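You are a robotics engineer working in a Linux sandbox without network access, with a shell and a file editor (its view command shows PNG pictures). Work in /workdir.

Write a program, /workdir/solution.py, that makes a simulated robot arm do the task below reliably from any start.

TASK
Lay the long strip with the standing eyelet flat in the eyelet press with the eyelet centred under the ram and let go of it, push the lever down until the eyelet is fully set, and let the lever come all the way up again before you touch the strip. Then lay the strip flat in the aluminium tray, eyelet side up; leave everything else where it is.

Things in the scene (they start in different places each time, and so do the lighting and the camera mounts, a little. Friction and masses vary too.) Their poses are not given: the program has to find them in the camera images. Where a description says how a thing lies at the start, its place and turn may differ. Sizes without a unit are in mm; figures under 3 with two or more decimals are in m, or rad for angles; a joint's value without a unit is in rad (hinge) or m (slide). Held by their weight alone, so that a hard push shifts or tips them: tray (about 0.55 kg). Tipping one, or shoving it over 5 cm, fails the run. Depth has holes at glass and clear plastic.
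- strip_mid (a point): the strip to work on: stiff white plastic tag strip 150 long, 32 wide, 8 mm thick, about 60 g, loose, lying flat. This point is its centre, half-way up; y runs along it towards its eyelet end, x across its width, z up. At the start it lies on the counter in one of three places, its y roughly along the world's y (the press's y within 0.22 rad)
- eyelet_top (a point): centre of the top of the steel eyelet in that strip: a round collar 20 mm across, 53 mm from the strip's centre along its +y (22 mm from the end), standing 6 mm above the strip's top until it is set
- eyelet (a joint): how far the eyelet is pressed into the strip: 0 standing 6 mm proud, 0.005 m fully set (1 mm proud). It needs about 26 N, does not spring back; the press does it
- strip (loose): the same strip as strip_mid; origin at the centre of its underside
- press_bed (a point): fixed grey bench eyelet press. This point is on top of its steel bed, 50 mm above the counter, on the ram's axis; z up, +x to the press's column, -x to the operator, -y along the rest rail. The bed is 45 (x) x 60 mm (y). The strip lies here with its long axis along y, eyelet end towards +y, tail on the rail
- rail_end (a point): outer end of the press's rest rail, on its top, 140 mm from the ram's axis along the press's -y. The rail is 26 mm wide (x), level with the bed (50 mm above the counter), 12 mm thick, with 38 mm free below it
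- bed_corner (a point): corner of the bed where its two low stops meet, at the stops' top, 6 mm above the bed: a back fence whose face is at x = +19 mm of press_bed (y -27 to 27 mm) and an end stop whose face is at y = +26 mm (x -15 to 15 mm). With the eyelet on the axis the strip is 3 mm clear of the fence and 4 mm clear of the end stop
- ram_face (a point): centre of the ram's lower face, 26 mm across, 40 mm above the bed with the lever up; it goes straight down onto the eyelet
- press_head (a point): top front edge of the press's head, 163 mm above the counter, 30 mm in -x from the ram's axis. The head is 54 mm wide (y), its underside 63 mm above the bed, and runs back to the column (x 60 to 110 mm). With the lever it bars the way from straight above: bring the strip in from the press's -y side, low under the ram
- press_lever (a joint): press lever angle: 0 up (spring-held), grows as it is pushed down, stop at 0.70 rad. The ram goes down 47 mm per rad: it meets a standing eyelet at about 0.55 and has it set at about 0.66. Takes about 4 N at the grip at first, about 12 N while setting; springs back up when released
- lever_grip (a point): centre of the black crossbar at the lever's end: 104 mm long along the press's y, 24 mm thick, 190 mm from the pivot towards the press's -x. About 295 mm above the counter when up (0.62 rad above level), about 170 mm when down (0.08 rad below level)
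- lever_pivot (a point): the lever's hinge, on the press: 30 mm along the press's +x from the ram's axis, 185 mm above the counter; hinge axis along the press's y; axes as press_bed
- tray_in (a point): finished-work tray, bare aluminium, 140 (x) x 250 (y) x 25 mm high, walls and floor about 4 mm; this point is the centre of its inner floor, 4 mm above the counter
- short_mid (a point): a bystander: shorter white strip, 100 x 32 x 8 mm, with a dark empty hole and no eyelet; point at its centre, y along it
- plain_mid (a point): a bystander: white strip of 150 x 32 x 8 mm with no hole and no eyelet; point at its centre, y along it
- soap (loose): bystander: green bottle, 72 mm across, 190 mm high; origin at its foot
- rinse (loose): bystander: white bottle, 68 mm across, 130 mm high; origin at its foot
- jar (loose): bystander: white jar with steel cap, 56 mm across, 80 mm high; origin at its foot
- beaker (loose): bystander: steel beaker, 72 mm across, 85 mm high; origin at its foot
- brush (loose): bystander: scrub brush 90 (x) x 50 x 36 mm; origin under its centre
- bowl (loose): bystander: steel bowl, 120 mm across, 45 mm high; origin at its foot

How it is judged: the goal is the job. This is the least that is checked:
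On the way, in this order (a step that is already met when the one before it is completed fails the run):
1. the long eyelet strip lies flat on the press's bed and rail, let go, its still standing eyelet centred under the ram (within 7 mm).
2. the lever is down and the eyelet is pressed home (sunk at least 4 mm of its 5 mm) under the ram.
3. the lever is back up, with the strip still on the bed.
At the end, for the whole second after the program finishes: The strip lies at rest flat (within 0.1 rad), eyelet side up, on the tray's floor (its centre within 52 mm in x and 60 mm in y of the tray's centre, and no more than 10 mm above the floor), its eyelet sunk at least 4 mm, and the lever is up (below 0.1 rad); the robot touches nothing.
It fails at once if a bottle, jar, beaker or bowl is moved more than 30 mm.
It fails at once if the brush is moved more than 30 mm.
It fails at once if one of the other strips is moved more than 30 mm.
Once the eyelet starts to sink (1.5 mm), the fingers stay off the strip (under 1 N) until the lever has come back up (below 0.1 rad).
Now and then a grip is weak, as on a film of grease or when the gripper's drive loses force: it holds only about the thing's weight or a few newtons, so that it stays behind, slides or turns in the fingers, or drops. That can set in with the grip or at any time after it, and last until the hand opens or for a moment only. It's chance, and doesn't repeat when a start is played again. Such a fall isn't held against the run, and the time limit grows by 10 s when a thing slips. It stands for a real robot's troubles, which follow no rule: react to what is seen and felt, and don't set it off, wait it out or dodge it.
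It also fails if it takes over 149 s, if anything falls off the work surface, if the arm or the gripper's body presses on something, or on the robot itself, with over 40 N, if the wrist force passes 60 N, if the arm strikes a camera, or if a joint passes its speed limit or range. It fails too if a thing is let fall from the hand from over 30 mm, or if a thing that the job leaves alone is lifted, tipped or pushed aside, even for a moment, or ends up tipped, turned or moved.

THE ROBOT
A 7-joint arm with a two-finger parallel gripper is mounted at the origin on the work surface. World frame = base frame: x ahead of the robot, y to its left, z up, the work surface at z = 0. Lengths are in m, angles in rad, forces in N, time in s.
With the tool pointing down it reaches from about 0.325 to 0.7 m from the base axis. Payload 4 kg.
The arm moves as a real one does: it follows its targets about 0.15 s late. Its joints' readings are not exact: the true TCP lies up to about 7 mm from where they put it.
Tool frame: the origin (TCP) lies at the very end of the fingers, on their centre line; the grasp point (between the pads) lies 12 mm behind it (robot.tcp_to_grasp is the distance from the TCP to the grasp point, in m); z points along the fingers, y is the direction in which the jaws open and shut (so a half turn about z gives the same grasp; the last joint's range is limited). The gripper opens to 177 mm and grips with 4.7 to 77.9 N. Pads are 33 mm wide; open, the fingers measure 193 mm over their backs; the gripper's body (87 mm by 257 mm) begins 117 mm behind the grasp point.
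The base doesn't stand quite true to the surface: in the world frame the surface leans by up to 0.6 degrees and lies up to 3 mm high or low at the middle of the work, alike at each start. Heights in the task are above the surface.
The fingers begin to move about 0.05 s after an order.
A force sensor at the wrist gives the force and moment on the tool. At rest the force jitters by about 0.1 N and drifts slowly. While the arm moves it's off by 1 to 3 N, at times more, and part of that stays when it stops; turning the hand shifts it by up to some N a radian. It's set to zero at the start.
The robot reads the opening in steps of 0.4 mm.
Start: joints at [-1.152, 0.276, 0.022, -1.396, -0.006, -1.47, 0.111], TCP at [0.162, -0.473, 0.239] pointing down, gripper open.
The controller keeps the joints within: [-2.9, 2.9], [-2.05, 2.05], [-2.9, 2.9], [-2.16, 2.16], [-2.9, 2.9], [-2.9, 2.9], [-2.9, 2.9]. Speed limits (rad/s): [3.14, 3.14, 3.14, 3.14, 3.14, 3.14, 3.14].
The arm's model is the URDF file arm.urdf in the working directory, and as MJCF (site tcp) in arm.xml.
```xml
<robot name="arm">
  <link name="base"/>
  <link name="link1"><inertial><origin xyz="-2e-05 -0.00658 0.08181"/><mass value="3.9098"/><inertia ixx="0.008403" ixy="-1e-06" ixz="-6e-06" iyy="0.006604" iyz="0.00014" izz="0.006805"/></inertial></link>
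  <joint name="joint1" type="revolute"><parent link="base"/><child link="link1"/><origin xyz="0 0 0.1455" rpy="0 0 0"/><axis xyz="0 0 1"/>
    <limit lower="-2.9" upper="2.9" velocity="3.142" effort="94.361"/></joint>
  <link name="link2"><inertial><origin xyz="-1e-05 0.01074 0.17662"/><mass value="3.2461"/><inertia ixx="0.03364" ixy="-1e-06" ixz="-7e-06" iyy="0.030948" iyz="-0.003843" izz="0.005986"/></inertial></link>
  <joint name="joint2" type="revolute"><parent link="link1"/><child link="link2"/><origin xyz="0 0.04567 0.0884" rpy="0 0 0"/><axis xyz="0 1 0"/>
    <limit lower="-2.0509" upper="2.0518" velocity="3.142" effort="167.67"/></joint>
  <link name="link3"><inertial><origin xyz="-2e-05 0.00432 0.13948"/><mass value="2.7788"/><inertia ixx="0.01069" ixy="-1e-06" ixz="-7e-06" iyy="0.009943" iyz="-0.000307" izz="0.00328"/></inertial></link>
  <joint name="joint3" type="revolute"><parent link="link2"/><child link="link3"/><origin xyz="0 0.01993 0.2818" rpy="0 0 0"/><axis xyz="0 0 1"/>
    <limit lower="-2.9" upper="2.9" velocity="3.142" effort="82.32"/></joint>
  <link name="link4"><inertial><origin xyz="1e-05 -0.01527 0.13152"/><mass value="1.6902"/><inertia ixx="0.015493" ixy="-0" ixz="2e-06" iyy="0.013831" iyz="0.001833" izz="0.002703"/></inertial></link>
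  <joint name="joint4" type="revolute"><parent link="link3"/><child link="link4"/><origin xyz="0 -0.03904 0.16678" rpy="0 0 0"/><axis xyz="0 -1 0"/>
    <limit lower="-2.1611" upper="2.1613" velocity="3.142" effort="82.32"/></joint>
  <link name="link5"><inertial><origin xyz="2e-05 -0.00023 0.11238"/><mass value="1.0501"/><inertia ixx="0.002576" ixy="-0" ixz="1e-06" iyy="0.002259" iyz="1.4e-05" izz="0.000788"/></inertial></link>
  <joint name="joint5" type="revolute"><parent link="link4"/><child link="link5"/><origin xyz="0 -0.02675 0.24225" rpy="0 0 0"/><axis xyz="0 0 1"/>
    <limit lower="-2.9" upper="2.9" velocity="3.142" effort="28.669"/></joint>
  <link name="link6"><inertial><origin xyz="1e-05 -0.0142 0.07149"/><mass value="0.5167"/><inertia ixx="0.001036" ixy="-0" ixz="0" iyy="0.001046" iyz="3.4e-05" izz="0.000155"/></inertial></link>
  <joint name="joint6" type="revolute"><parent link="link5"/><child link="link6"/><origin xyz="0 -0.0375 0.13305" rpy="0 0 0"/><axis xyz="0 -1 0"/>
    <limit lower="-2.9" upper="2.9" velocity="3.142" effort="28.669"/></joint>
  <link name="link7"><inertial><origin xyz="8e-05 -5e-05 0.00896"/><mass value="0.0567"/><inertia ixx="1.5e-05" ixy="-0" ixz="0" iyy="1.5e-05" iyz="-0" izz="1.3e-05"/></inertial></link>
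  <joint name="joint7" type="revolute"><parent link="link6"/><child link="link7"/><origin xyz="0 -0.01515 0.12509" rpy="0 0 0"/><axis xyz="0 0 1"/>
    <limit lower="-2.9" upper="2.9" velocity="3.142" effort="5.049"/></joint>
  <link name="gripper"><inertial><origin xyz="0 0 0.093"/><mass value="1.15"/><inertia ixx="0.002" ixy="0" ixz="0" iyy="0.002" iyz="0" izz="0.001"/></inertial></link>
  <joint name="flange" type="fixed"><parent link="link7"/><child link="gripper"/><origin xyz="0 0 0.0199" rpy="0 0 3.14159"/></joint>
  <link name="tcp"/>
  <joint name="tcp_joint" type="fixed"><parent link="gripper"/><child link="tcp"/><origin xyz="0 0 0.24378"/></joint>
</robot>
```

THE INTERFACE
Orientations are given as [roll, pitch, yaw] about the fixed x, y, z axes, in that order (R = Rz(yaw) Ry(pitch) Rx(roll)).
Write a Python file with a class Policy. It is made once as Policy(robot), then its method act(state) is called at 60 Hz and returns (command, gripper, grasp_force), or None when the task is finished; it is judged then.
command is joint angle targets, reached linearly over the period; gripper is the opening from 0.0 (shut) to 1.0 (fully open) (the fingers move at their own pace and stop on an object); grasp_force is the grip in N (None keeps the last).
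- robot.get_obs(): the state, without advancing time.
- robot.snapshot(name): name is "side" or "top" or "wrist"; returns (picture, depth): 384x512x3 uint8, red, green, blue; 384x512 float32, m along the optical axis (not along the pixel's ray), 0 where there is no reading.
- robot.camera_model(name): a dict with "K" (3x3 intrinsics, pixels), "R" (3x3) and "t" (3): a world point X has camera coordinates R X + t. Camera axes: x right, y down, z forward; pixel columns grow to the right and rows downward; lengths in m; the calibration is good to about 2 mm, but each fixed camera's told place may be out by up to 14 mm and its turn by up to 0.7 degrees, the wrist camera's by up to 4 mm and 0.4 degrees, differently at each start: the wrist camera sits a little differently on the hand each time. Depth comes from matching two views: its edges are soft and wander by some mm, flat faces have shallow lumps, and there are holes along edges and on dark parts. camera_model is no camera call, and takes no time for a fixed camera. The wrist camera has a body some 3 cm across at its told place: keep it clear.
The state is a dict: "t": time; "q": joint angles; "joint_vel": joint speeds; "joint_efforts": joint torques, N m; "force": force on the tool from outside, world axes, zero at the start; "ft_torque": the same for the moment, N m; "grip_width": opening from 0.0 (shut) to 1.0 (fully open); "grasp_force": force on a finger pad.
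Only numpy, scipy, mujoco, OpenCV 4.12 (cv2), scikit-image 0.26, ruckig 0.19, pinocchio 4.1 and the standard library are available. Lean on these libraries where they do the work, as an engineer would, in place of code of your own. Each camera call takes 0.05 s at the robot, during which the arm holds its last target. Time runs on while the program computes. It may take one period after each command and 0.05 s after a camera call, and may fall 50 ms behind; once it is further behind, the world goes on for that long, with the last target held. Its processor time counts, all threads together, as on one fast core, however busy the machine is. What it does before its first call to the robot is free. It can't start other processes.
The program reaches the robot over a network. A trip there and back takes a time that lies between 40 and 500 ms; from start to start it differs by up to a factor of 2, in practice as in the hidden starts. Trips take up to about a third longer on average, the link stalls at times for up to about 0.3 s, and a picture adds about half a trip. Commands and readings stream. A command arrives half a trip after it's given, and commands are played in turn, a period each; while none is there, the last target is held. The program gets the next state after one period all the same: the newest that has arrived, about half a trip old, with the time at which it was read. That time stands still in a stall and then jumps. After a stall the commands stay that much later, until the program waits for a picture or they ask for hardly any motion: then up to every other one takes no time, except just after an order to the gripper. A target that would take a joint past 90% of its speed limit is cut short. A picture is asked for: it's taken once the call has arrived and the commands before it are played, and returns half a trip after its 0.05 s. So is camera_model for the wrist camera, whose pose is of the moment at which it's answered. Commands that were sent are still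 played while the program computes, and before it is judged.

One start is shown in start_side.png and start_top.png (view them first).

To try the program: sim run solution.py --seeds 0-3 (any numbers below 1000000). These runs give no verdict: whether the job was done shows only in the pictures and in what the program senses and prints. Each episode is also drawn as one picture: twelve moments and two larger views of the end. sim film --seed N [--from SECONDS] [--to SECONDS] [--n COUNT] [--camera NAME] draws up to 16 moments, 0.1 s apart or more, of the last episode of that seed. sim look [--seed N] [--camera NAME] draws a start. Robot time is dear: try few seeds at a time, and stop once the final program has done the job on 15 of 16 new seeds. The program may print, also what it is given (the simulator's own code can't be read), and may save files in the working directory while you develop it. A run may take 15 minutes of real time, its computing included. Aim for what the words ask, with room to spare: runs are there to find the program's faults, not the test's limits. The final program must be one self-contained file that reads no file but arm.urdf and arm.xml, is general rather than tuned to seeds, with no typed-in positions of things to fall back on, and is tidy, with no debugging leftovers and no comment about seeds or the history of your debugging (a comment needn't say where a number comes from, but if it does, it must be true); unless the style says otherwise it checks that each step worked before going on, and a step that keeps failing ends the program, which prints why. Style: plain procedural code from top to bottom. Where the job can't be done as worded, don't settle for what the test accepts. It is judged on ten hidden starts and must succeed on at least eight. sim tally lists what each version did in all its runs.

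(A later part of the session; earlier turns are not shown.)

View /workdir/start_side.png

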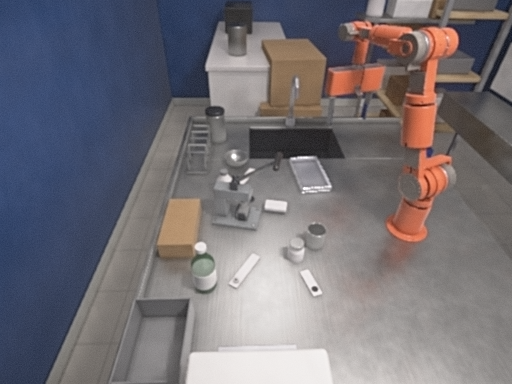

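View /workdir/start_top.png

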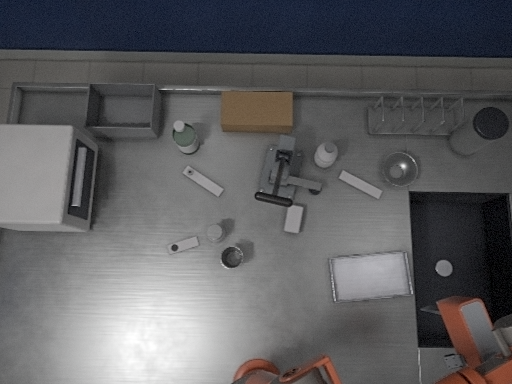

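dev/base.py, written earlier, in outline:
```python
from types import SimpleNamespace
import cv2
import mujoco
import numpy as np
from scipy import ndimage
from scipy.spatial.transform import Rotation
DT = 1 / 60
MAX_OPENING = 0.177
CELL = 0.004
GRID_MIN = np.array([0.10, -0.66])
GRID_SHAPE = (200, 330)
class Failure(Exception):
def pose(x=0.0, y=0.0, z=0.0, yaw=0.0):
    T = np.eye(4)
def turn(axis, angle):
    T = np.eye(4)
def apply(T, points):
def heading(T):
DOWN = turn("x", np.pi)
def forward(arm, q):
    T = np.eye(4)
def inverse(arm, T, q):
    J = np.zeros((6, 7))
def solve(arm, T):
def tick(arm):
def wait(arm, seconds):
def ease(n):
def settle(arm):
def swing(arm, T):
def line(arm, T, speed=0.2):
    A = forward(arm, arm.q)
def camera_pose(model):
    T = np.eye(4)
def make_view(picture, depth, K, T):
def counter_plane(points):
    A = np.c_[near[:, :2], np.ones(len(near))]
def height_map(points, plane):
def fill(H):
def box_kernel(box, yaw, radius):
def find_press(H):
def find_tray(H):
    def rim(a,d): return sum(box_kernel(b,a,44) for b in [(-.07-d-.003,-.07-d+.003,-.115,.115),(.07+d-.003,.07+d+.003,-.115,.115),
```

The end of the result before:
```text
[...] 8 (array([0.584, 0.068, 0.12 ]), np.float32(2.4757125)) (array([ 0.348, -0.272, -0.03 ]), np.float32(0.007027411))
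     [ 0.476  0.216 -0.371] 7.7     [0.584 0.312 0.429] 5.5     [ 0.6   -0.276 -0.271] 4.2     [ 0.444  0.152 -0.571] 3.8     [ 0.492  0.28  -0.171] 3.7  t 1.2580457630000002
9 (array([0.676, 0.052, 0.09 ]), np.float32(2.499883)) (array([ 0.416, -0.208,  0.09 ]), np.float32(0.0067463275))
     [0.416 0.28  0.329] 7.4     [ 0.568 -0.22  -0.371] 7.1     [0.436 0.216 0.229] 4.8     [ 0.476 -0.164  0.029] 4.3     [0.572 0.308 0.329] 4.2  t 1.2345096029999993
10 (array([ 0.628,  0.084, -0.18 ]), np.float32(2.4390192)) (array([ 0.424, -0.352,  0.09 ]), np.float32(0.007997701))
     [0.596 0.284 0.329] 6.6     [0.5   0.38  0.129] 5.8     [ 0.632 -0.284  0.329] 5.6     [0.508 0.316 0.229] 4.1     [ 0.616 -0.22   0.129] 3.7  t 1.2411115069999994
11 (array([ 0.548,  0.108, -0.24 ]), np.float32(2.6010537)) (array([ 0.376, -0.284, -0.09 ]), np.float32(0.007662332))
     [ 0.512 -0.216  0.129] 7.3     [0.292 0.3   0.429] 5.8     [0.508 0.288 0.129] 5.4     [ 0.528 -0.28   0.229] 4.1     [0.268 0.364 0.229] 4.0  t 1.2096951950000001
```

```bash
cd /workdir; cat > dev/look_tail.py <<'E'

import pickle, os
def snap(arm,name):
    yield from settle(arm)
    img,dep=arm.robot.snapshot('wrist'); o=arm.robot.get_obs(); m=arm.robot.camera_model('wrist')
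    F=forward(arm,o['q'])
    print(name,round(o['t'],2),np.round(o['q']-arm.q,4),np.round((inv(F)@camera_pose(m))[:3,3],4),np.round(o['force'],1))
    arm.rec[name]=(img,dep,m,F)
def run(arm):
    r=arm.robot
    img,dep=r.snapshot('top'); m=r.camera_model('top'); arm.rec['top']=(img,dep,m)
    v=make_view(img,dep,m['K'],camera_pose(m)); H=fill(height_map(v.points,counter_plane(v.points)))
    p,_=find_press(H); t,_=find_tray(H); S=find_strips(H,2)
    P=pose(p[0],p[1],0.05,p[2]); arm.rec['P']=P; arm.rec['tray_p']=t; arm.rec['S']=S
    Y=lambda x,y,z,a=np.pi/2: pose(x,y,z,a)@DOWN
    A=forward(arm,arm.q); A[2,3]=0.33
    yield from line(arm,A)
    yield from swing(arm,pose(t[0],t[1],0,t[2])@Y(0,-0.0,0.25)); yield from snap(arm,'tray')
    yield from line(arm,P@Y(0,-0.16,0.2)); yield from snap(arm,'p1')
    yield from line(arm,P@Y(0,-0.14,0.07)); yield from snap(arm,'p2')
    yield from line(arm,P@Y(0,-0.13,0.06)@turn('y',0.6)); yield from snap(arm,'p3')
    yield from line(arm,P@Y(0,-0.16,0.3))
    yield from swing(arm,P@Y(-0.125,0,0.3,0)); yield from snap(arm,'p4')
    for i,(s,_) in enumerate(S):
        yield from swing(arm,Y(s[0],s[1],0.35,s[2]+np.pi/2)); yield from snap(arm,f'sh{i}')
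        yield from line(arm,Y(s[0],s[1],0.21,s[2]+np.pi/2)); yield from snap(arm,f's{i}')
        yield from line(arm,Y(s[0],s[1],0.35,s[2]+np.pi/2))
    pickle.dump(arm.rec,open(f"data/w{len([f for f in os.listdir('data') if f[0]=='w'])}.pkl",'wb'))
class Policy:
    def __init__(s,robot):
        M=mujoco.MjModel.from_xml_path('arm.xml'); st=robot.get_obs()
        s.arm=SimpleNamespace(robot=robot,model=M,data=mujoco.MjData(M),q=np.array(st['q']),state=st,opening=MAX_OPENING,squeeze=30.,log=None,rec={})
        s.g=run(s.arm); s.first=True
    def act(s,st):
        try:
            if s.first: s.first=False; return next(s.g)
            return s.g.send(st)
        except StopIteration: return None
E
cat dev/base.py dev/look_tail.py > dev/look.py
cat > dev/t2.py <<'E'
import sys; sys.path.insert(0,'dev')
from base import *
M=mujoco.MjModel.from_xml_path('arm.xml'); arm=SimpleNamespace(model=M,data=mujoco.MjData(M),q=np.zeros(7))
for z in (0,0.1,0.2,0.3,0.35,0.4):
    print(z,[r for r in np.round(np.arange(0.2,0.85,0.01),2) if solve(arm,pose(r,0,z,1.57)@DOWN) is not None][::1][0],[r for r in np.round(np.arange(0.2,0.85,0.01),2) if solve(arm,pose(r,0,z,1.57)@DOWN) is not None][-1])
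print((pose(0,0,0,np.pi/2)@DOWN@turn('y',0.6)).round(2))
E
python dev/t2.py
```

```text
0 0.38 0.81
0.1 0.32 0.78
0.2 0.2 0.74
0.3 0.2 0.68
0.35 0.2 0.65
0.4 0.2 0.61
[[ 0.    1.    0.    0.  ]
 [ 0.83 -0.    0.56  0.  ]
 [ 0.56  0.   -0.83  0.  ]
 [ 0.    0.    0.    1.  ]]
```

```bash
cd /workdir; python - <<'E'
s=open('dev/look_tail.py').read()
s=s.replace("P@Y(0,-0.16,0.3))","P@Y(-0.12,-0.18,0.29))").replace("P@Y(-0.125,0,0.3,0)","P@Y(-0.125,0,0.29,0)")
s=s.replace("""        yield from swing(arm,Y(s[0],s[1],0.35,s[2]+np.pi/2)); yield from snap(arm,f'sh{i}')
        yield from line(arm,Y(s[0],s[1],0.21,s[2]+np.pi/2)); yield from snap(arm,f's{i}')
        yield from line(arm,Y(s[0],s[1],0.35,s[2]+np.pi/2))
""","""        k=min(1,0.62/np.hypot(s[0],s[1]))
        yield from swing(arm,Y(k*s[0],k*s[1],0.34,s[2]+np.pi/2)); yield from snap(arm,f'sh{i}')
        if i==0:
          yield from line(arm,Y(s[0],s[1],0.21,s[2]+np.pi/2)); yield from snap(arm,f's{i}')
          yield from line(arm,Y(k*s[0],k*s[1],0.34,s[2]+np.pi/2))
""")
open('dev/look_tail.py','w').write(s)
E
cat dev/base.py dev/look_tail.py > dev/look.py; sim run dev/look.py --seeds 6
```

```text
seed 6: ran (33.69 s, 0.96 s of it while the program computed)
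  peaks (forces smoothed over 0.04 s; joint_speed as a share of its limit): {'wrist_N': 2.65, 'joint_speed': 0.58}
  printed:
    tray 5.92 [-0.0017  0.      0.0007 -0.      0.     -0.     -0.0008] [ 7.130e-02  2.000e-04 -2.235e-01] [-1.2 -1.2 -0.3]
    p1 9.41 [-0.0001  0.     -0.0003 -0.     -0.0001  0.      0.0007] [ 0.072   0.0005 -0.2235] [-0.7 -1.3 -0.3]
    p2 12.43 [ 0.0004  0.     -0.      0.     -0.0001 -0.      0.    ] [ 0.0719  0.0005 -0.2235] [-1.1 -1.3 -0.3]
    p3 15.59 [-0.0004  0.      0.0006  0.     -0.      0.     -0.0001] [ 0.0717  0.0005 -0.2235] [-1.2 -1.1 -0.4]
    p4 21.24 [ 0.0001  0.     -0.      0.     -0.0001 -0.      0.0007] [ 0.0719  0.0004 -0.2235] [-1.1 -0.3 -0.3]
    sh0 24.78 [-0.0001  0.      0.0008 -0.      0.      0.0001 -0.0003] [ 0.0718  0.0005 -0.2235] [-1.2 -1.3 -0.6]
    s0 27.73 [-0.     -0.     -0.0002  0.     -0.      0.0001  0.    ] [ 0.0719  0.0005 -0.2235] [-1.  -1.2 -0. ]
    sh1 31.7 [-0.      0.     -0.0001  0.     -0.     -0.      0.    ] [ 0.0719  0.0005 -0.2235] [-1.  -1.1 -0.1]
seed 6 drawn, picture: /workdir/pics/film_13_6.png
1 run
```

```bash
cd /workdir; cat > dev/show.py <<'E'
import sys,pickle; sys.path.insert(0,'dev')
from base import *
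d=pickle.load(open(sys.argv[1],'rb')); ims=[]
for n in sys.argv[2:]:
    img,dep,m,F=d[n]; T=camera_pose(m); v,u=np.indices(dep.shape);K=m['K']
    z=apply(T,np.stack([(u-K[0,2])/K[0,0]*dep,(v-K[1,2])/K[1,1]*dep,dep],-1))[...,2]
    a=cv2.applyColorMap(np.clip(np.sqrt(np.clip(z+0.006,0,1)/0.32)*255,0,255).astype('u1'),cv2.COLORMAP_TURBO);a[dep==0]=0
    ims.append(np.vstack([img[...,::-1],a]))
cv2.imwrite('m.png',np.vstack([np.hstack(ims[i:i+4]) for i in range(0,len(ims),4)]))
E
python dev/show.py data/w0.pkl p1 p2 p3 p4 tray sh0 s0 sh1
```

View /workdir/m.png

View /workdir/pics/film_13_6.png

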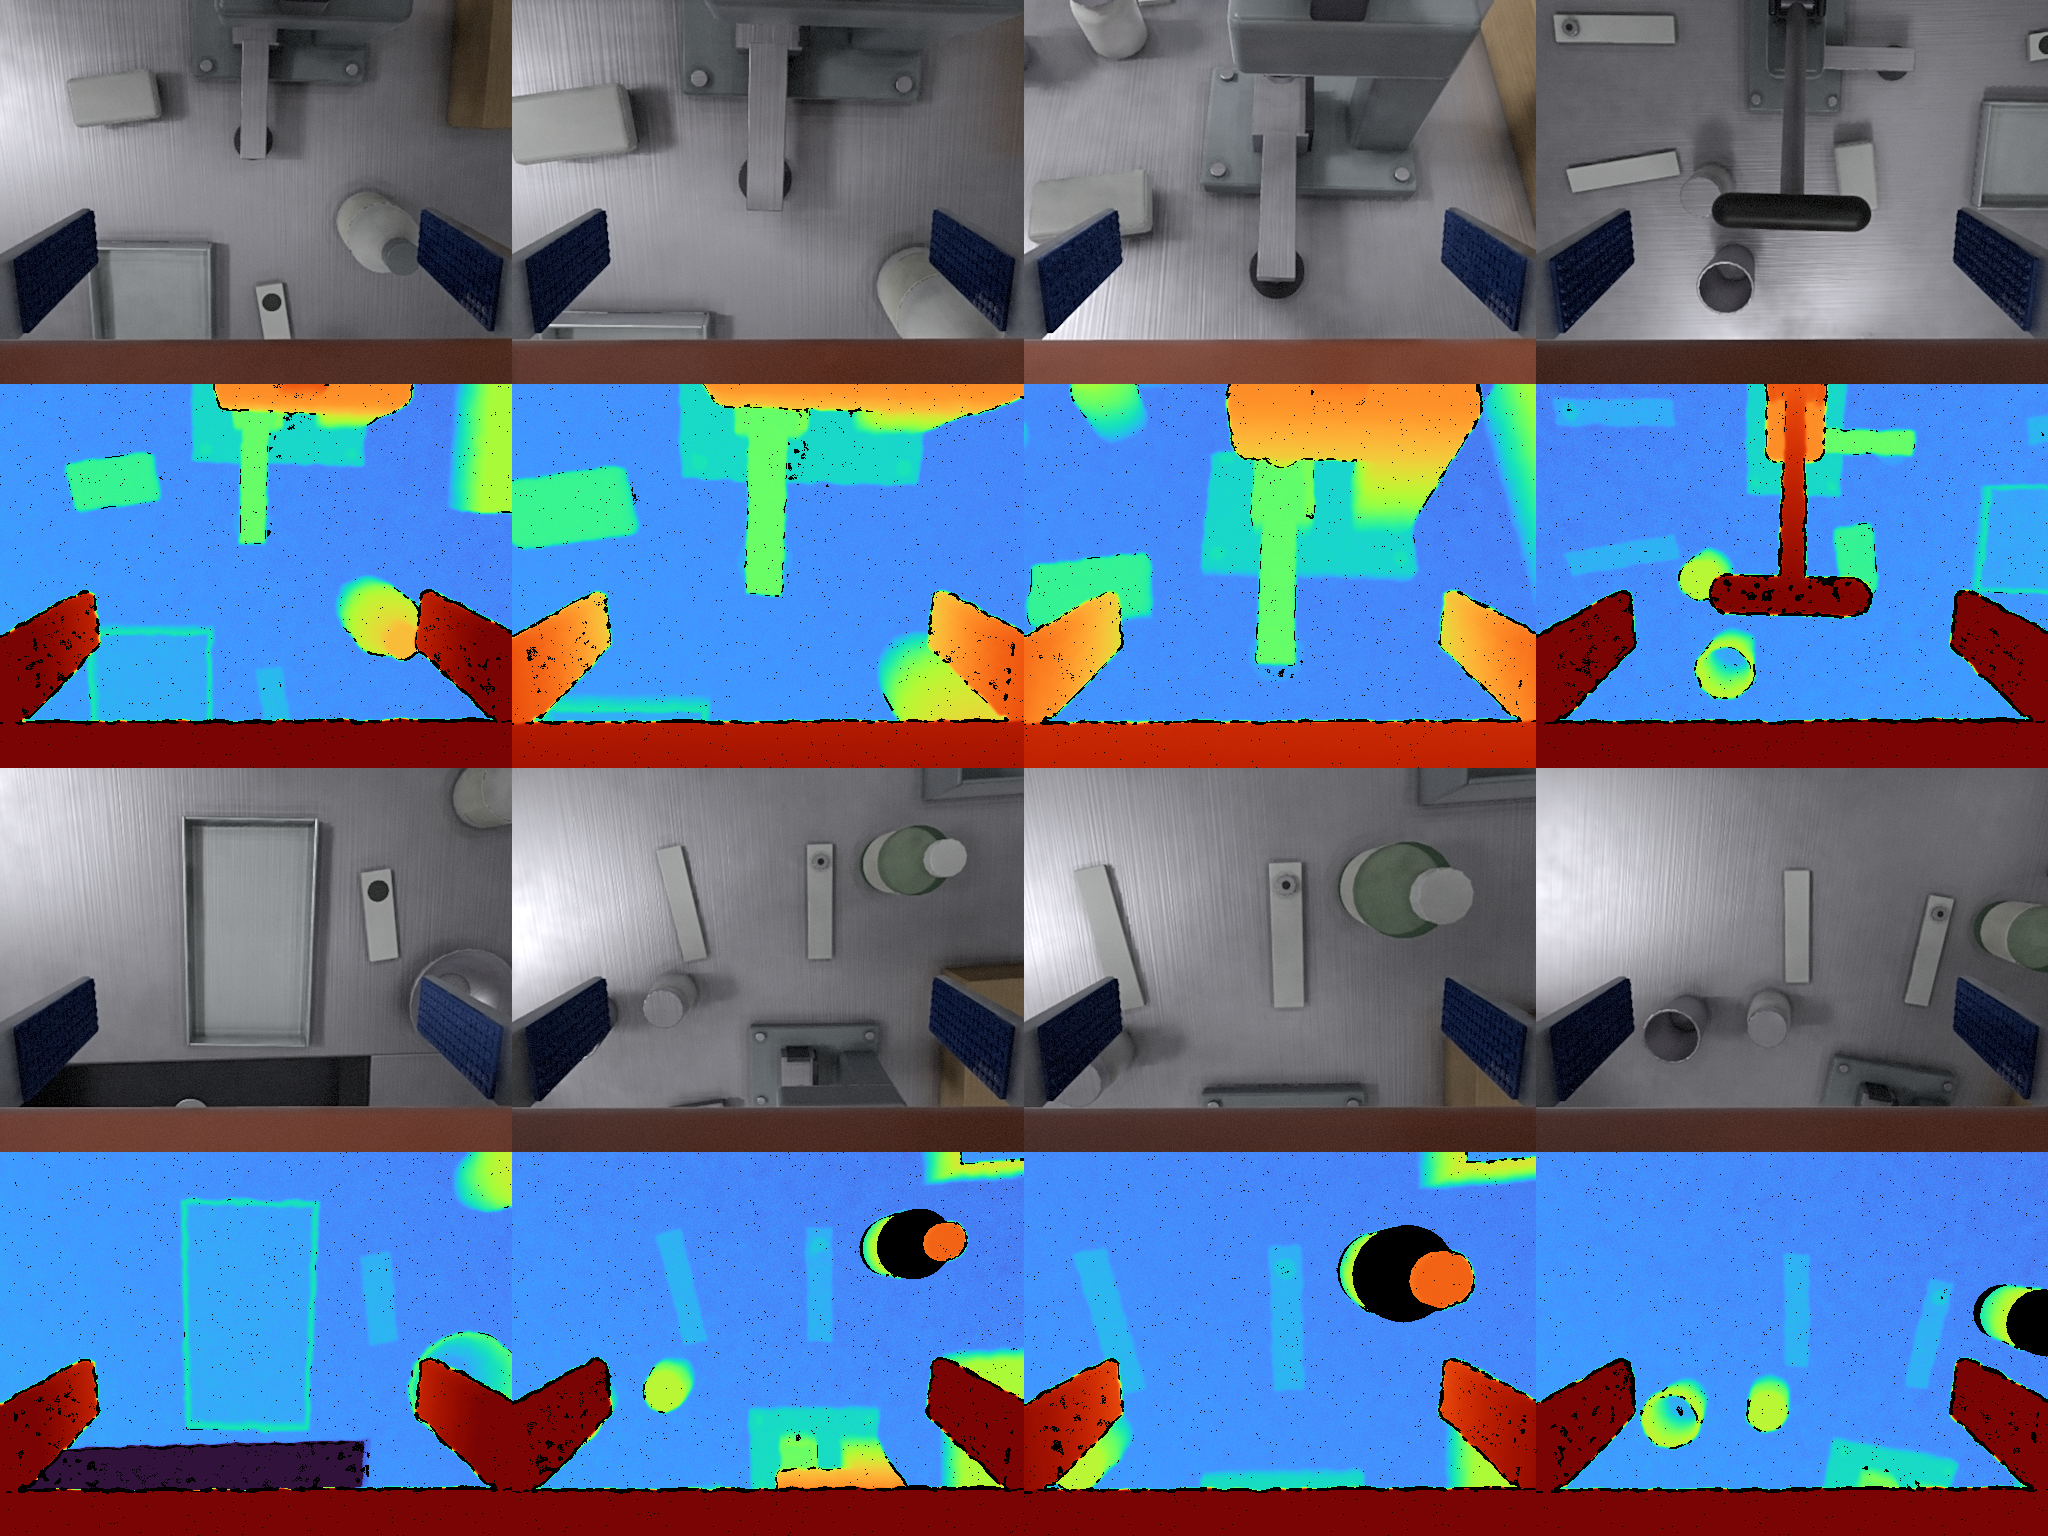

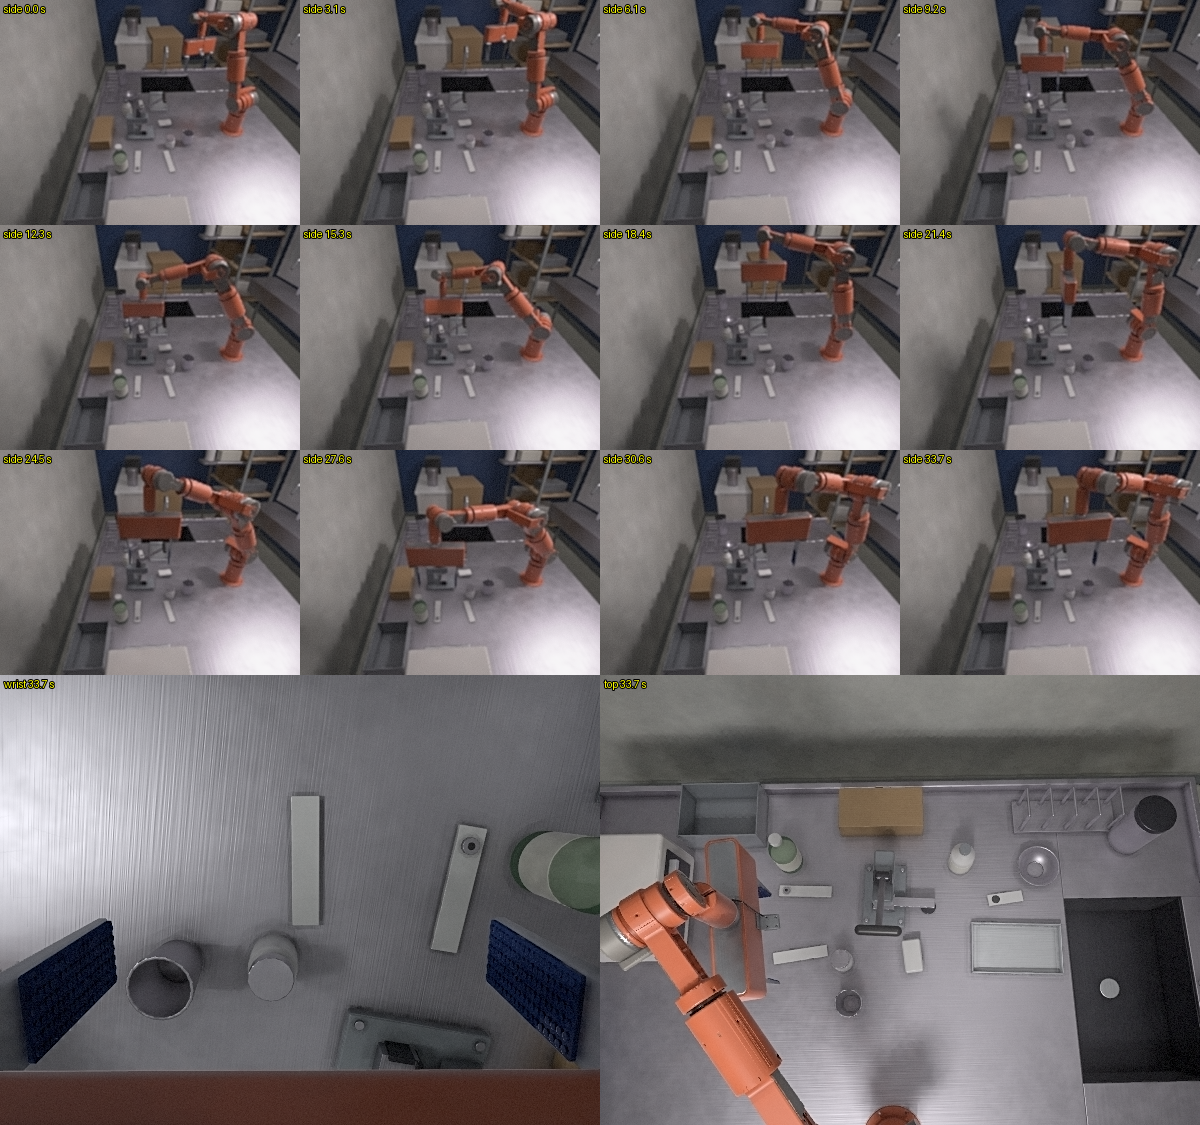

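```bash
cd /workdir; cat > dev/t3.py <<'E'
import sys,pickle; sys.path.insert(0,'dev')
from base import *
ims=[]
for k in (0,1,2,5,7,9):
    d=pickle.load(open(f'data/s{k}.pkl','rb')); img,dep,m=d['wrist']
    g=lambda a: cv2.resize((255*(a[...,::-1]/255.)**0.7).astype('u1'),None,fx=3,fy=3,interpolation=cv2.INTER_CUBIC)
    ims.append(np.hstack([g(img[195:350,:115]),g(img[195:350,-115:])]))
cv2.imwrite('m.png',np.vstack([np.hstack(ims[2*i:2*i+2]) for i in range(3)]))
d=pickle.load(open('data/w0.pkl','rb'))
a=cv2.resize(d['p3'][0][30:310,150:430,::-1],None,fx=3,fy=3,interpolation=cv2.INTER_CUBIC)
b=cv2.resize(d['p2'][0][0:280,150:430,::-1],None,fx=3,fy=3,interpolation=cv2.INTER_CUBIC)
cv2.imwrite('m1.png',np.hstack([a,b]))
E
python dev/t3.py
```

View /workdir/m.png

View /workdir/m1.png

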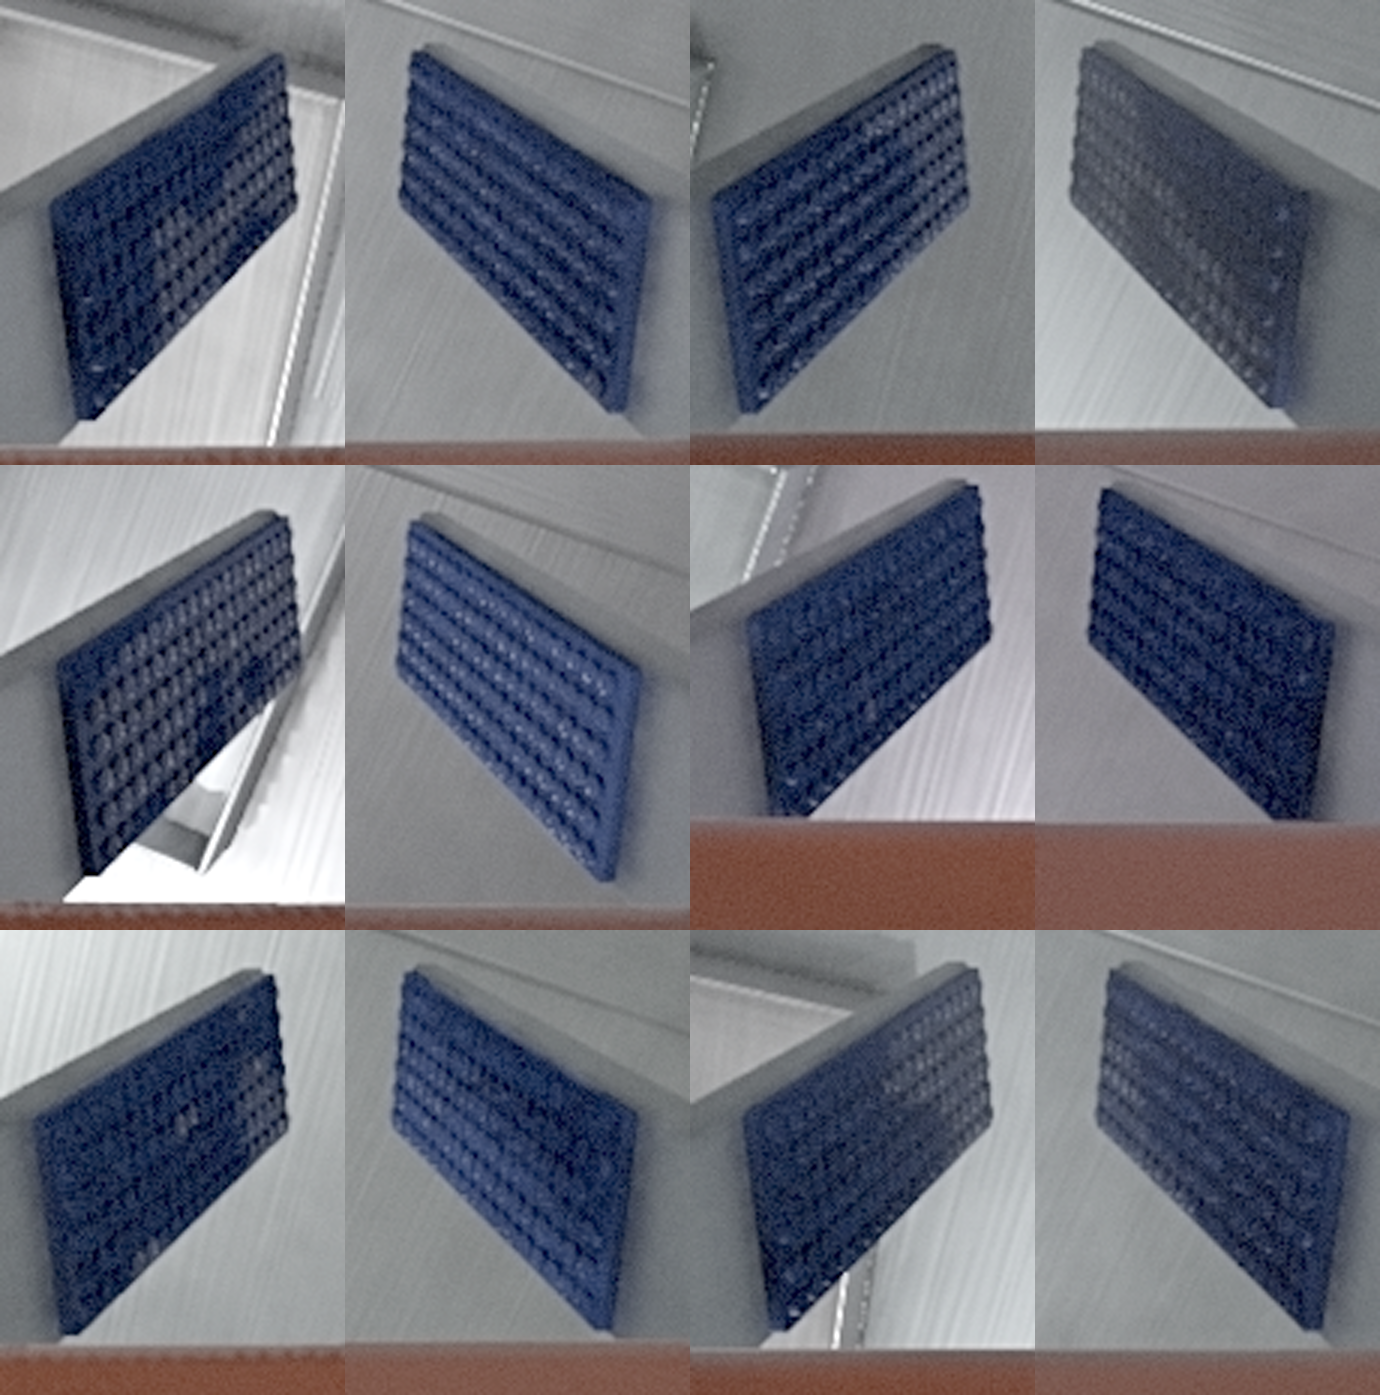

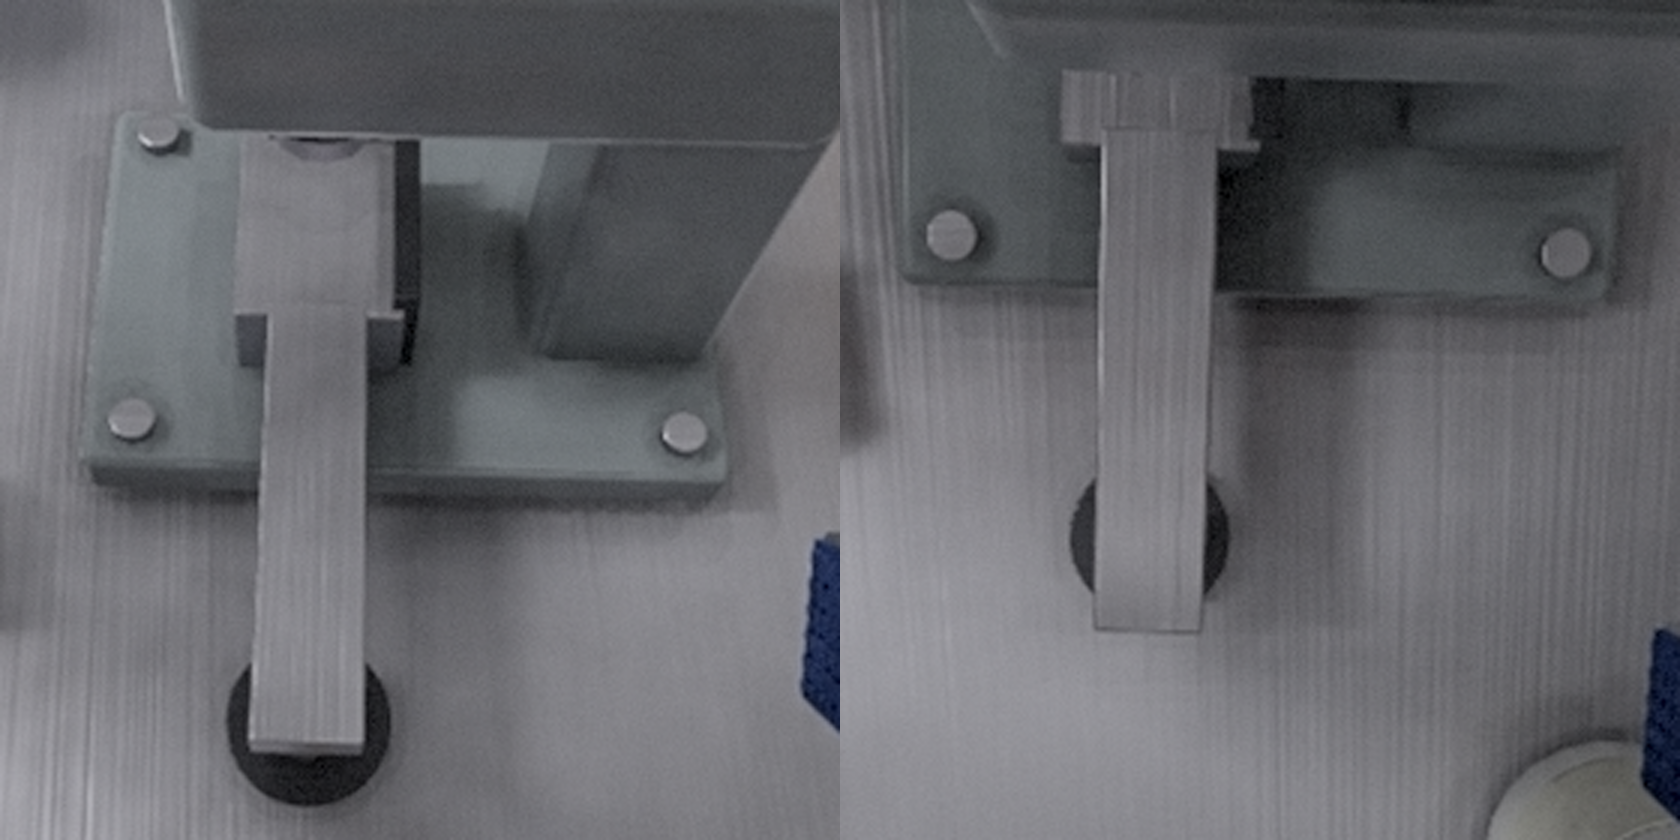

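```bash
cd /workdir; cat >> dev/base.py <<'E'

def project(view, points):
    p = apply(inv(view.T), points) @ view.K.T
    return p[..., :2] / p[..., 2:]

def sample(image, pixels):
    return ndimage.map_coordinates(image, np.moveaxis(pixels[..., ::-1], -1, 0), order=1, cval=np.nan)

def align(view, image, T, edges, moves, contrast, dbg=None):
    """moves: list of (function(amount)->4x4, span)"""
    pieces = []
    for a, b in np.array(edges, float):
        n = max(1, round(np.linalg.norm(b - a) / 0.014))
        pieces.append(np.linspace(a, b, 8 * n).reshape(n, 8, 3))
    pieces = np.concatenate(pieces)
    pixels = project(view, apply(T, pieces))
    along = pixels[:, -1] - pixels[:, 0]
    normal = along[:, ::-1] * (1, -1) / np.linalg.norm(along, axis=1, keepdims=True)
    shifts = np.array([((project(view, apply(T @ pose(*m), pieces)) - pixels).mean(axis=1) * normal).sum(axis=1) for m in moves])
    reach = np.ceil(np.abs(shifts).sum(axis=0).max()) + 2
    offsets = np.arange(-reach, reach + 0.1, 0.25)
    profiles = sample(image, pixels[:, :, None] + offsets[:, None] * normal[:, None, None]).mean(axis=1)
    steps = np.abs(ndimage.gaussian_filter1d(profiles, 3, order=1, axis=1)) * 4
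    steps = np.nan_to_num(np.log1p(steps / contrast))
    best = np.zeros(len(moves))
    for span in (1.0, 0.15):
        grid = best + span * (np.indices([17] * len(moves)).reshape(len(moves), -1).T / 8 - 1)
        score = sum(np.interp(at, offsets, step) for at, step in zip((grid @ shifts).T, steps))
        best = grid[score.argmax()]
    if dbg is not None: dbg.append((steps,offsets,best@shifts))
    return T @ pose(*(best @ moves)), score.max() / len(pieces)

def outline(x0,x1,y0,y1,z=0.0):
    c=[(x0,y0,z),(x1,y0,z),(x1,y1,z),(x0,y1,z)]
    return [(c[i-1],c[i]) for i in range(4)]

def draw(img,view,T,edges,s=3,col=(0,0,255)):
    for a,b in edges:
        p=((project(view,apply(T,[a,b]))+0.5)*s-0.5)*16
        cv2.line(img,tuple(p[0].astype(int)),tuple(p[1].astype(int)),col,1,cv2.LINE_AA,4)
E
cat > dev/t4.py <<'E'
import sys,pickle,time; sys.path.insert(0,'dev')
from base import *
np.set_printoptions(precision=2,suppress=True)
M=mujoco.MjModel.from_xml_path('arm.xml'); arm=SimpleNamespace(model=M,data=mujoco.MjData(M))
w=0.0890
E=[]
for y in (-w,w): E+=[((-.014,y,0),(.014,y,0)),((-.0165,y,-.003),(-.0165,y,-.045))]
ims=[];out=[]
for k in range(12):
    d=pickle.load(open(f'data/s{k}.pkl','rb')); img,dep,m=d['wrist']; F=forward(arm,d['obs']['q'])
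    v=make_view(img,dep,m['K'],camera_pose(m)); t=time.process_time()
    T,s=align(v,v.grey,F,E,np.diag([.007,.007,.007,0])[:3],0.1)
    v2=make_view(img,dep,m['K'],F@inv(T)@v.T); pl=counter_plane(v2.points[v2.points[:,2]<0.1]+[0.3,0.3,0])
    pl0=counter_plane(v.points+[0.3,0.3,0]); c=np.r_[F[:2,3]+0.3,1]
    Q=apply(inv(F),v2.points); pad=Q[(Q[:,2]>-0.05)&(Q[:,2]<-0.01)&(abs(Q[:,0])<0.012)&(abs(Q[:,1])<0.1)]; body=Q[(Q[:,2]<-0.14)&(abs(Q[:,1])<0.04)]
    o=np.r_[(inv(F)@T)[:3,3]*1e3,s,pl0@c*1e3,pl@c*1e3,np.median(pad[pad[:,1]>0,1])*1e3,np.median(pad[pad[:,1]<0,1])*1e3,np.median(body[:,0])*1e3]; out.append(o)
    print(k,o,round(time.process_time()-t,2))
    a=cv2.resize(img[...,::-1],None,fx=3,fy=3,interpolation=cv2.INTER_CUBIC); draw(a,v,T,E+[((.0165,y,0),(.0165,y,-.05)) for y in (-w,w)])
    ims.append(np.hstack([a[585:1050,:345],a[585:1050,-345:]]))
print(np.mean(out,0),np.std(out,0))
cv2.imwrite('m.png',np.vstack([np.hstack(ims[2*i:2*i+2]) for i in range(2)]))
E
python dev/t4.py
```

View /workdir/m.png

```text
0 [ -0.39   1.14  -3.5    1.64   6.4    2.91  88.73 -89.22  25.2 ] 0.11
1 [  0.26  -2.62  -2.89   1.31   7.13   4.22  88.47 -88.85  25.29] 0.09
2 [ -0.61   0.87  -1.49   1.44   5.16   3.66  88.64 -89.23  24.58] 0.08
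3 [  2.14   0.    -4.37   1.66   7.25   2.88  88.73 -88.82  25.01] 0.09
4 [  2.97   0.39   0.74   1.56   1.17   1.93  88.74 -89.66  24.94] 0.11
5 [  4.99   1.01  -0.74   1.85   5.47   4.77  88.54 -88.69  24.93] 0.14
6 [  1.75   1.36  -5.64   1.84   6.98   1.35  89.04 -89.27  24.83] 0.11
7 [  1.49  -0.61  -3.5    1.63   6.17   2.66  88.47 -89.42  25.47] 0.13
8 [  0.74  -1.01  -3.24   1.68   5.95   2.7   88.81 -89.19  25.18] 0.1
9 [  2.14   2.01  -3.37   1.55   7.04   3.72  88.53 -89.07  24.54] 0.1
10 [ -0.13  -2.49  -0.26   1.84   4.27   3.99  88.65 -88.93  24.91] 0.09
11 [ -1.14   1.88  -0.88   1.85   3.7    2.84  88.5  -89.25  25.04] 0.1
[  1.18   0.16  -2.43   1.66   5.56   3.14  88.65 -89.13  24.99] [1.68 1.5  1.8  0.17 1.72 0.93 0.16 0.27 0.26]
```

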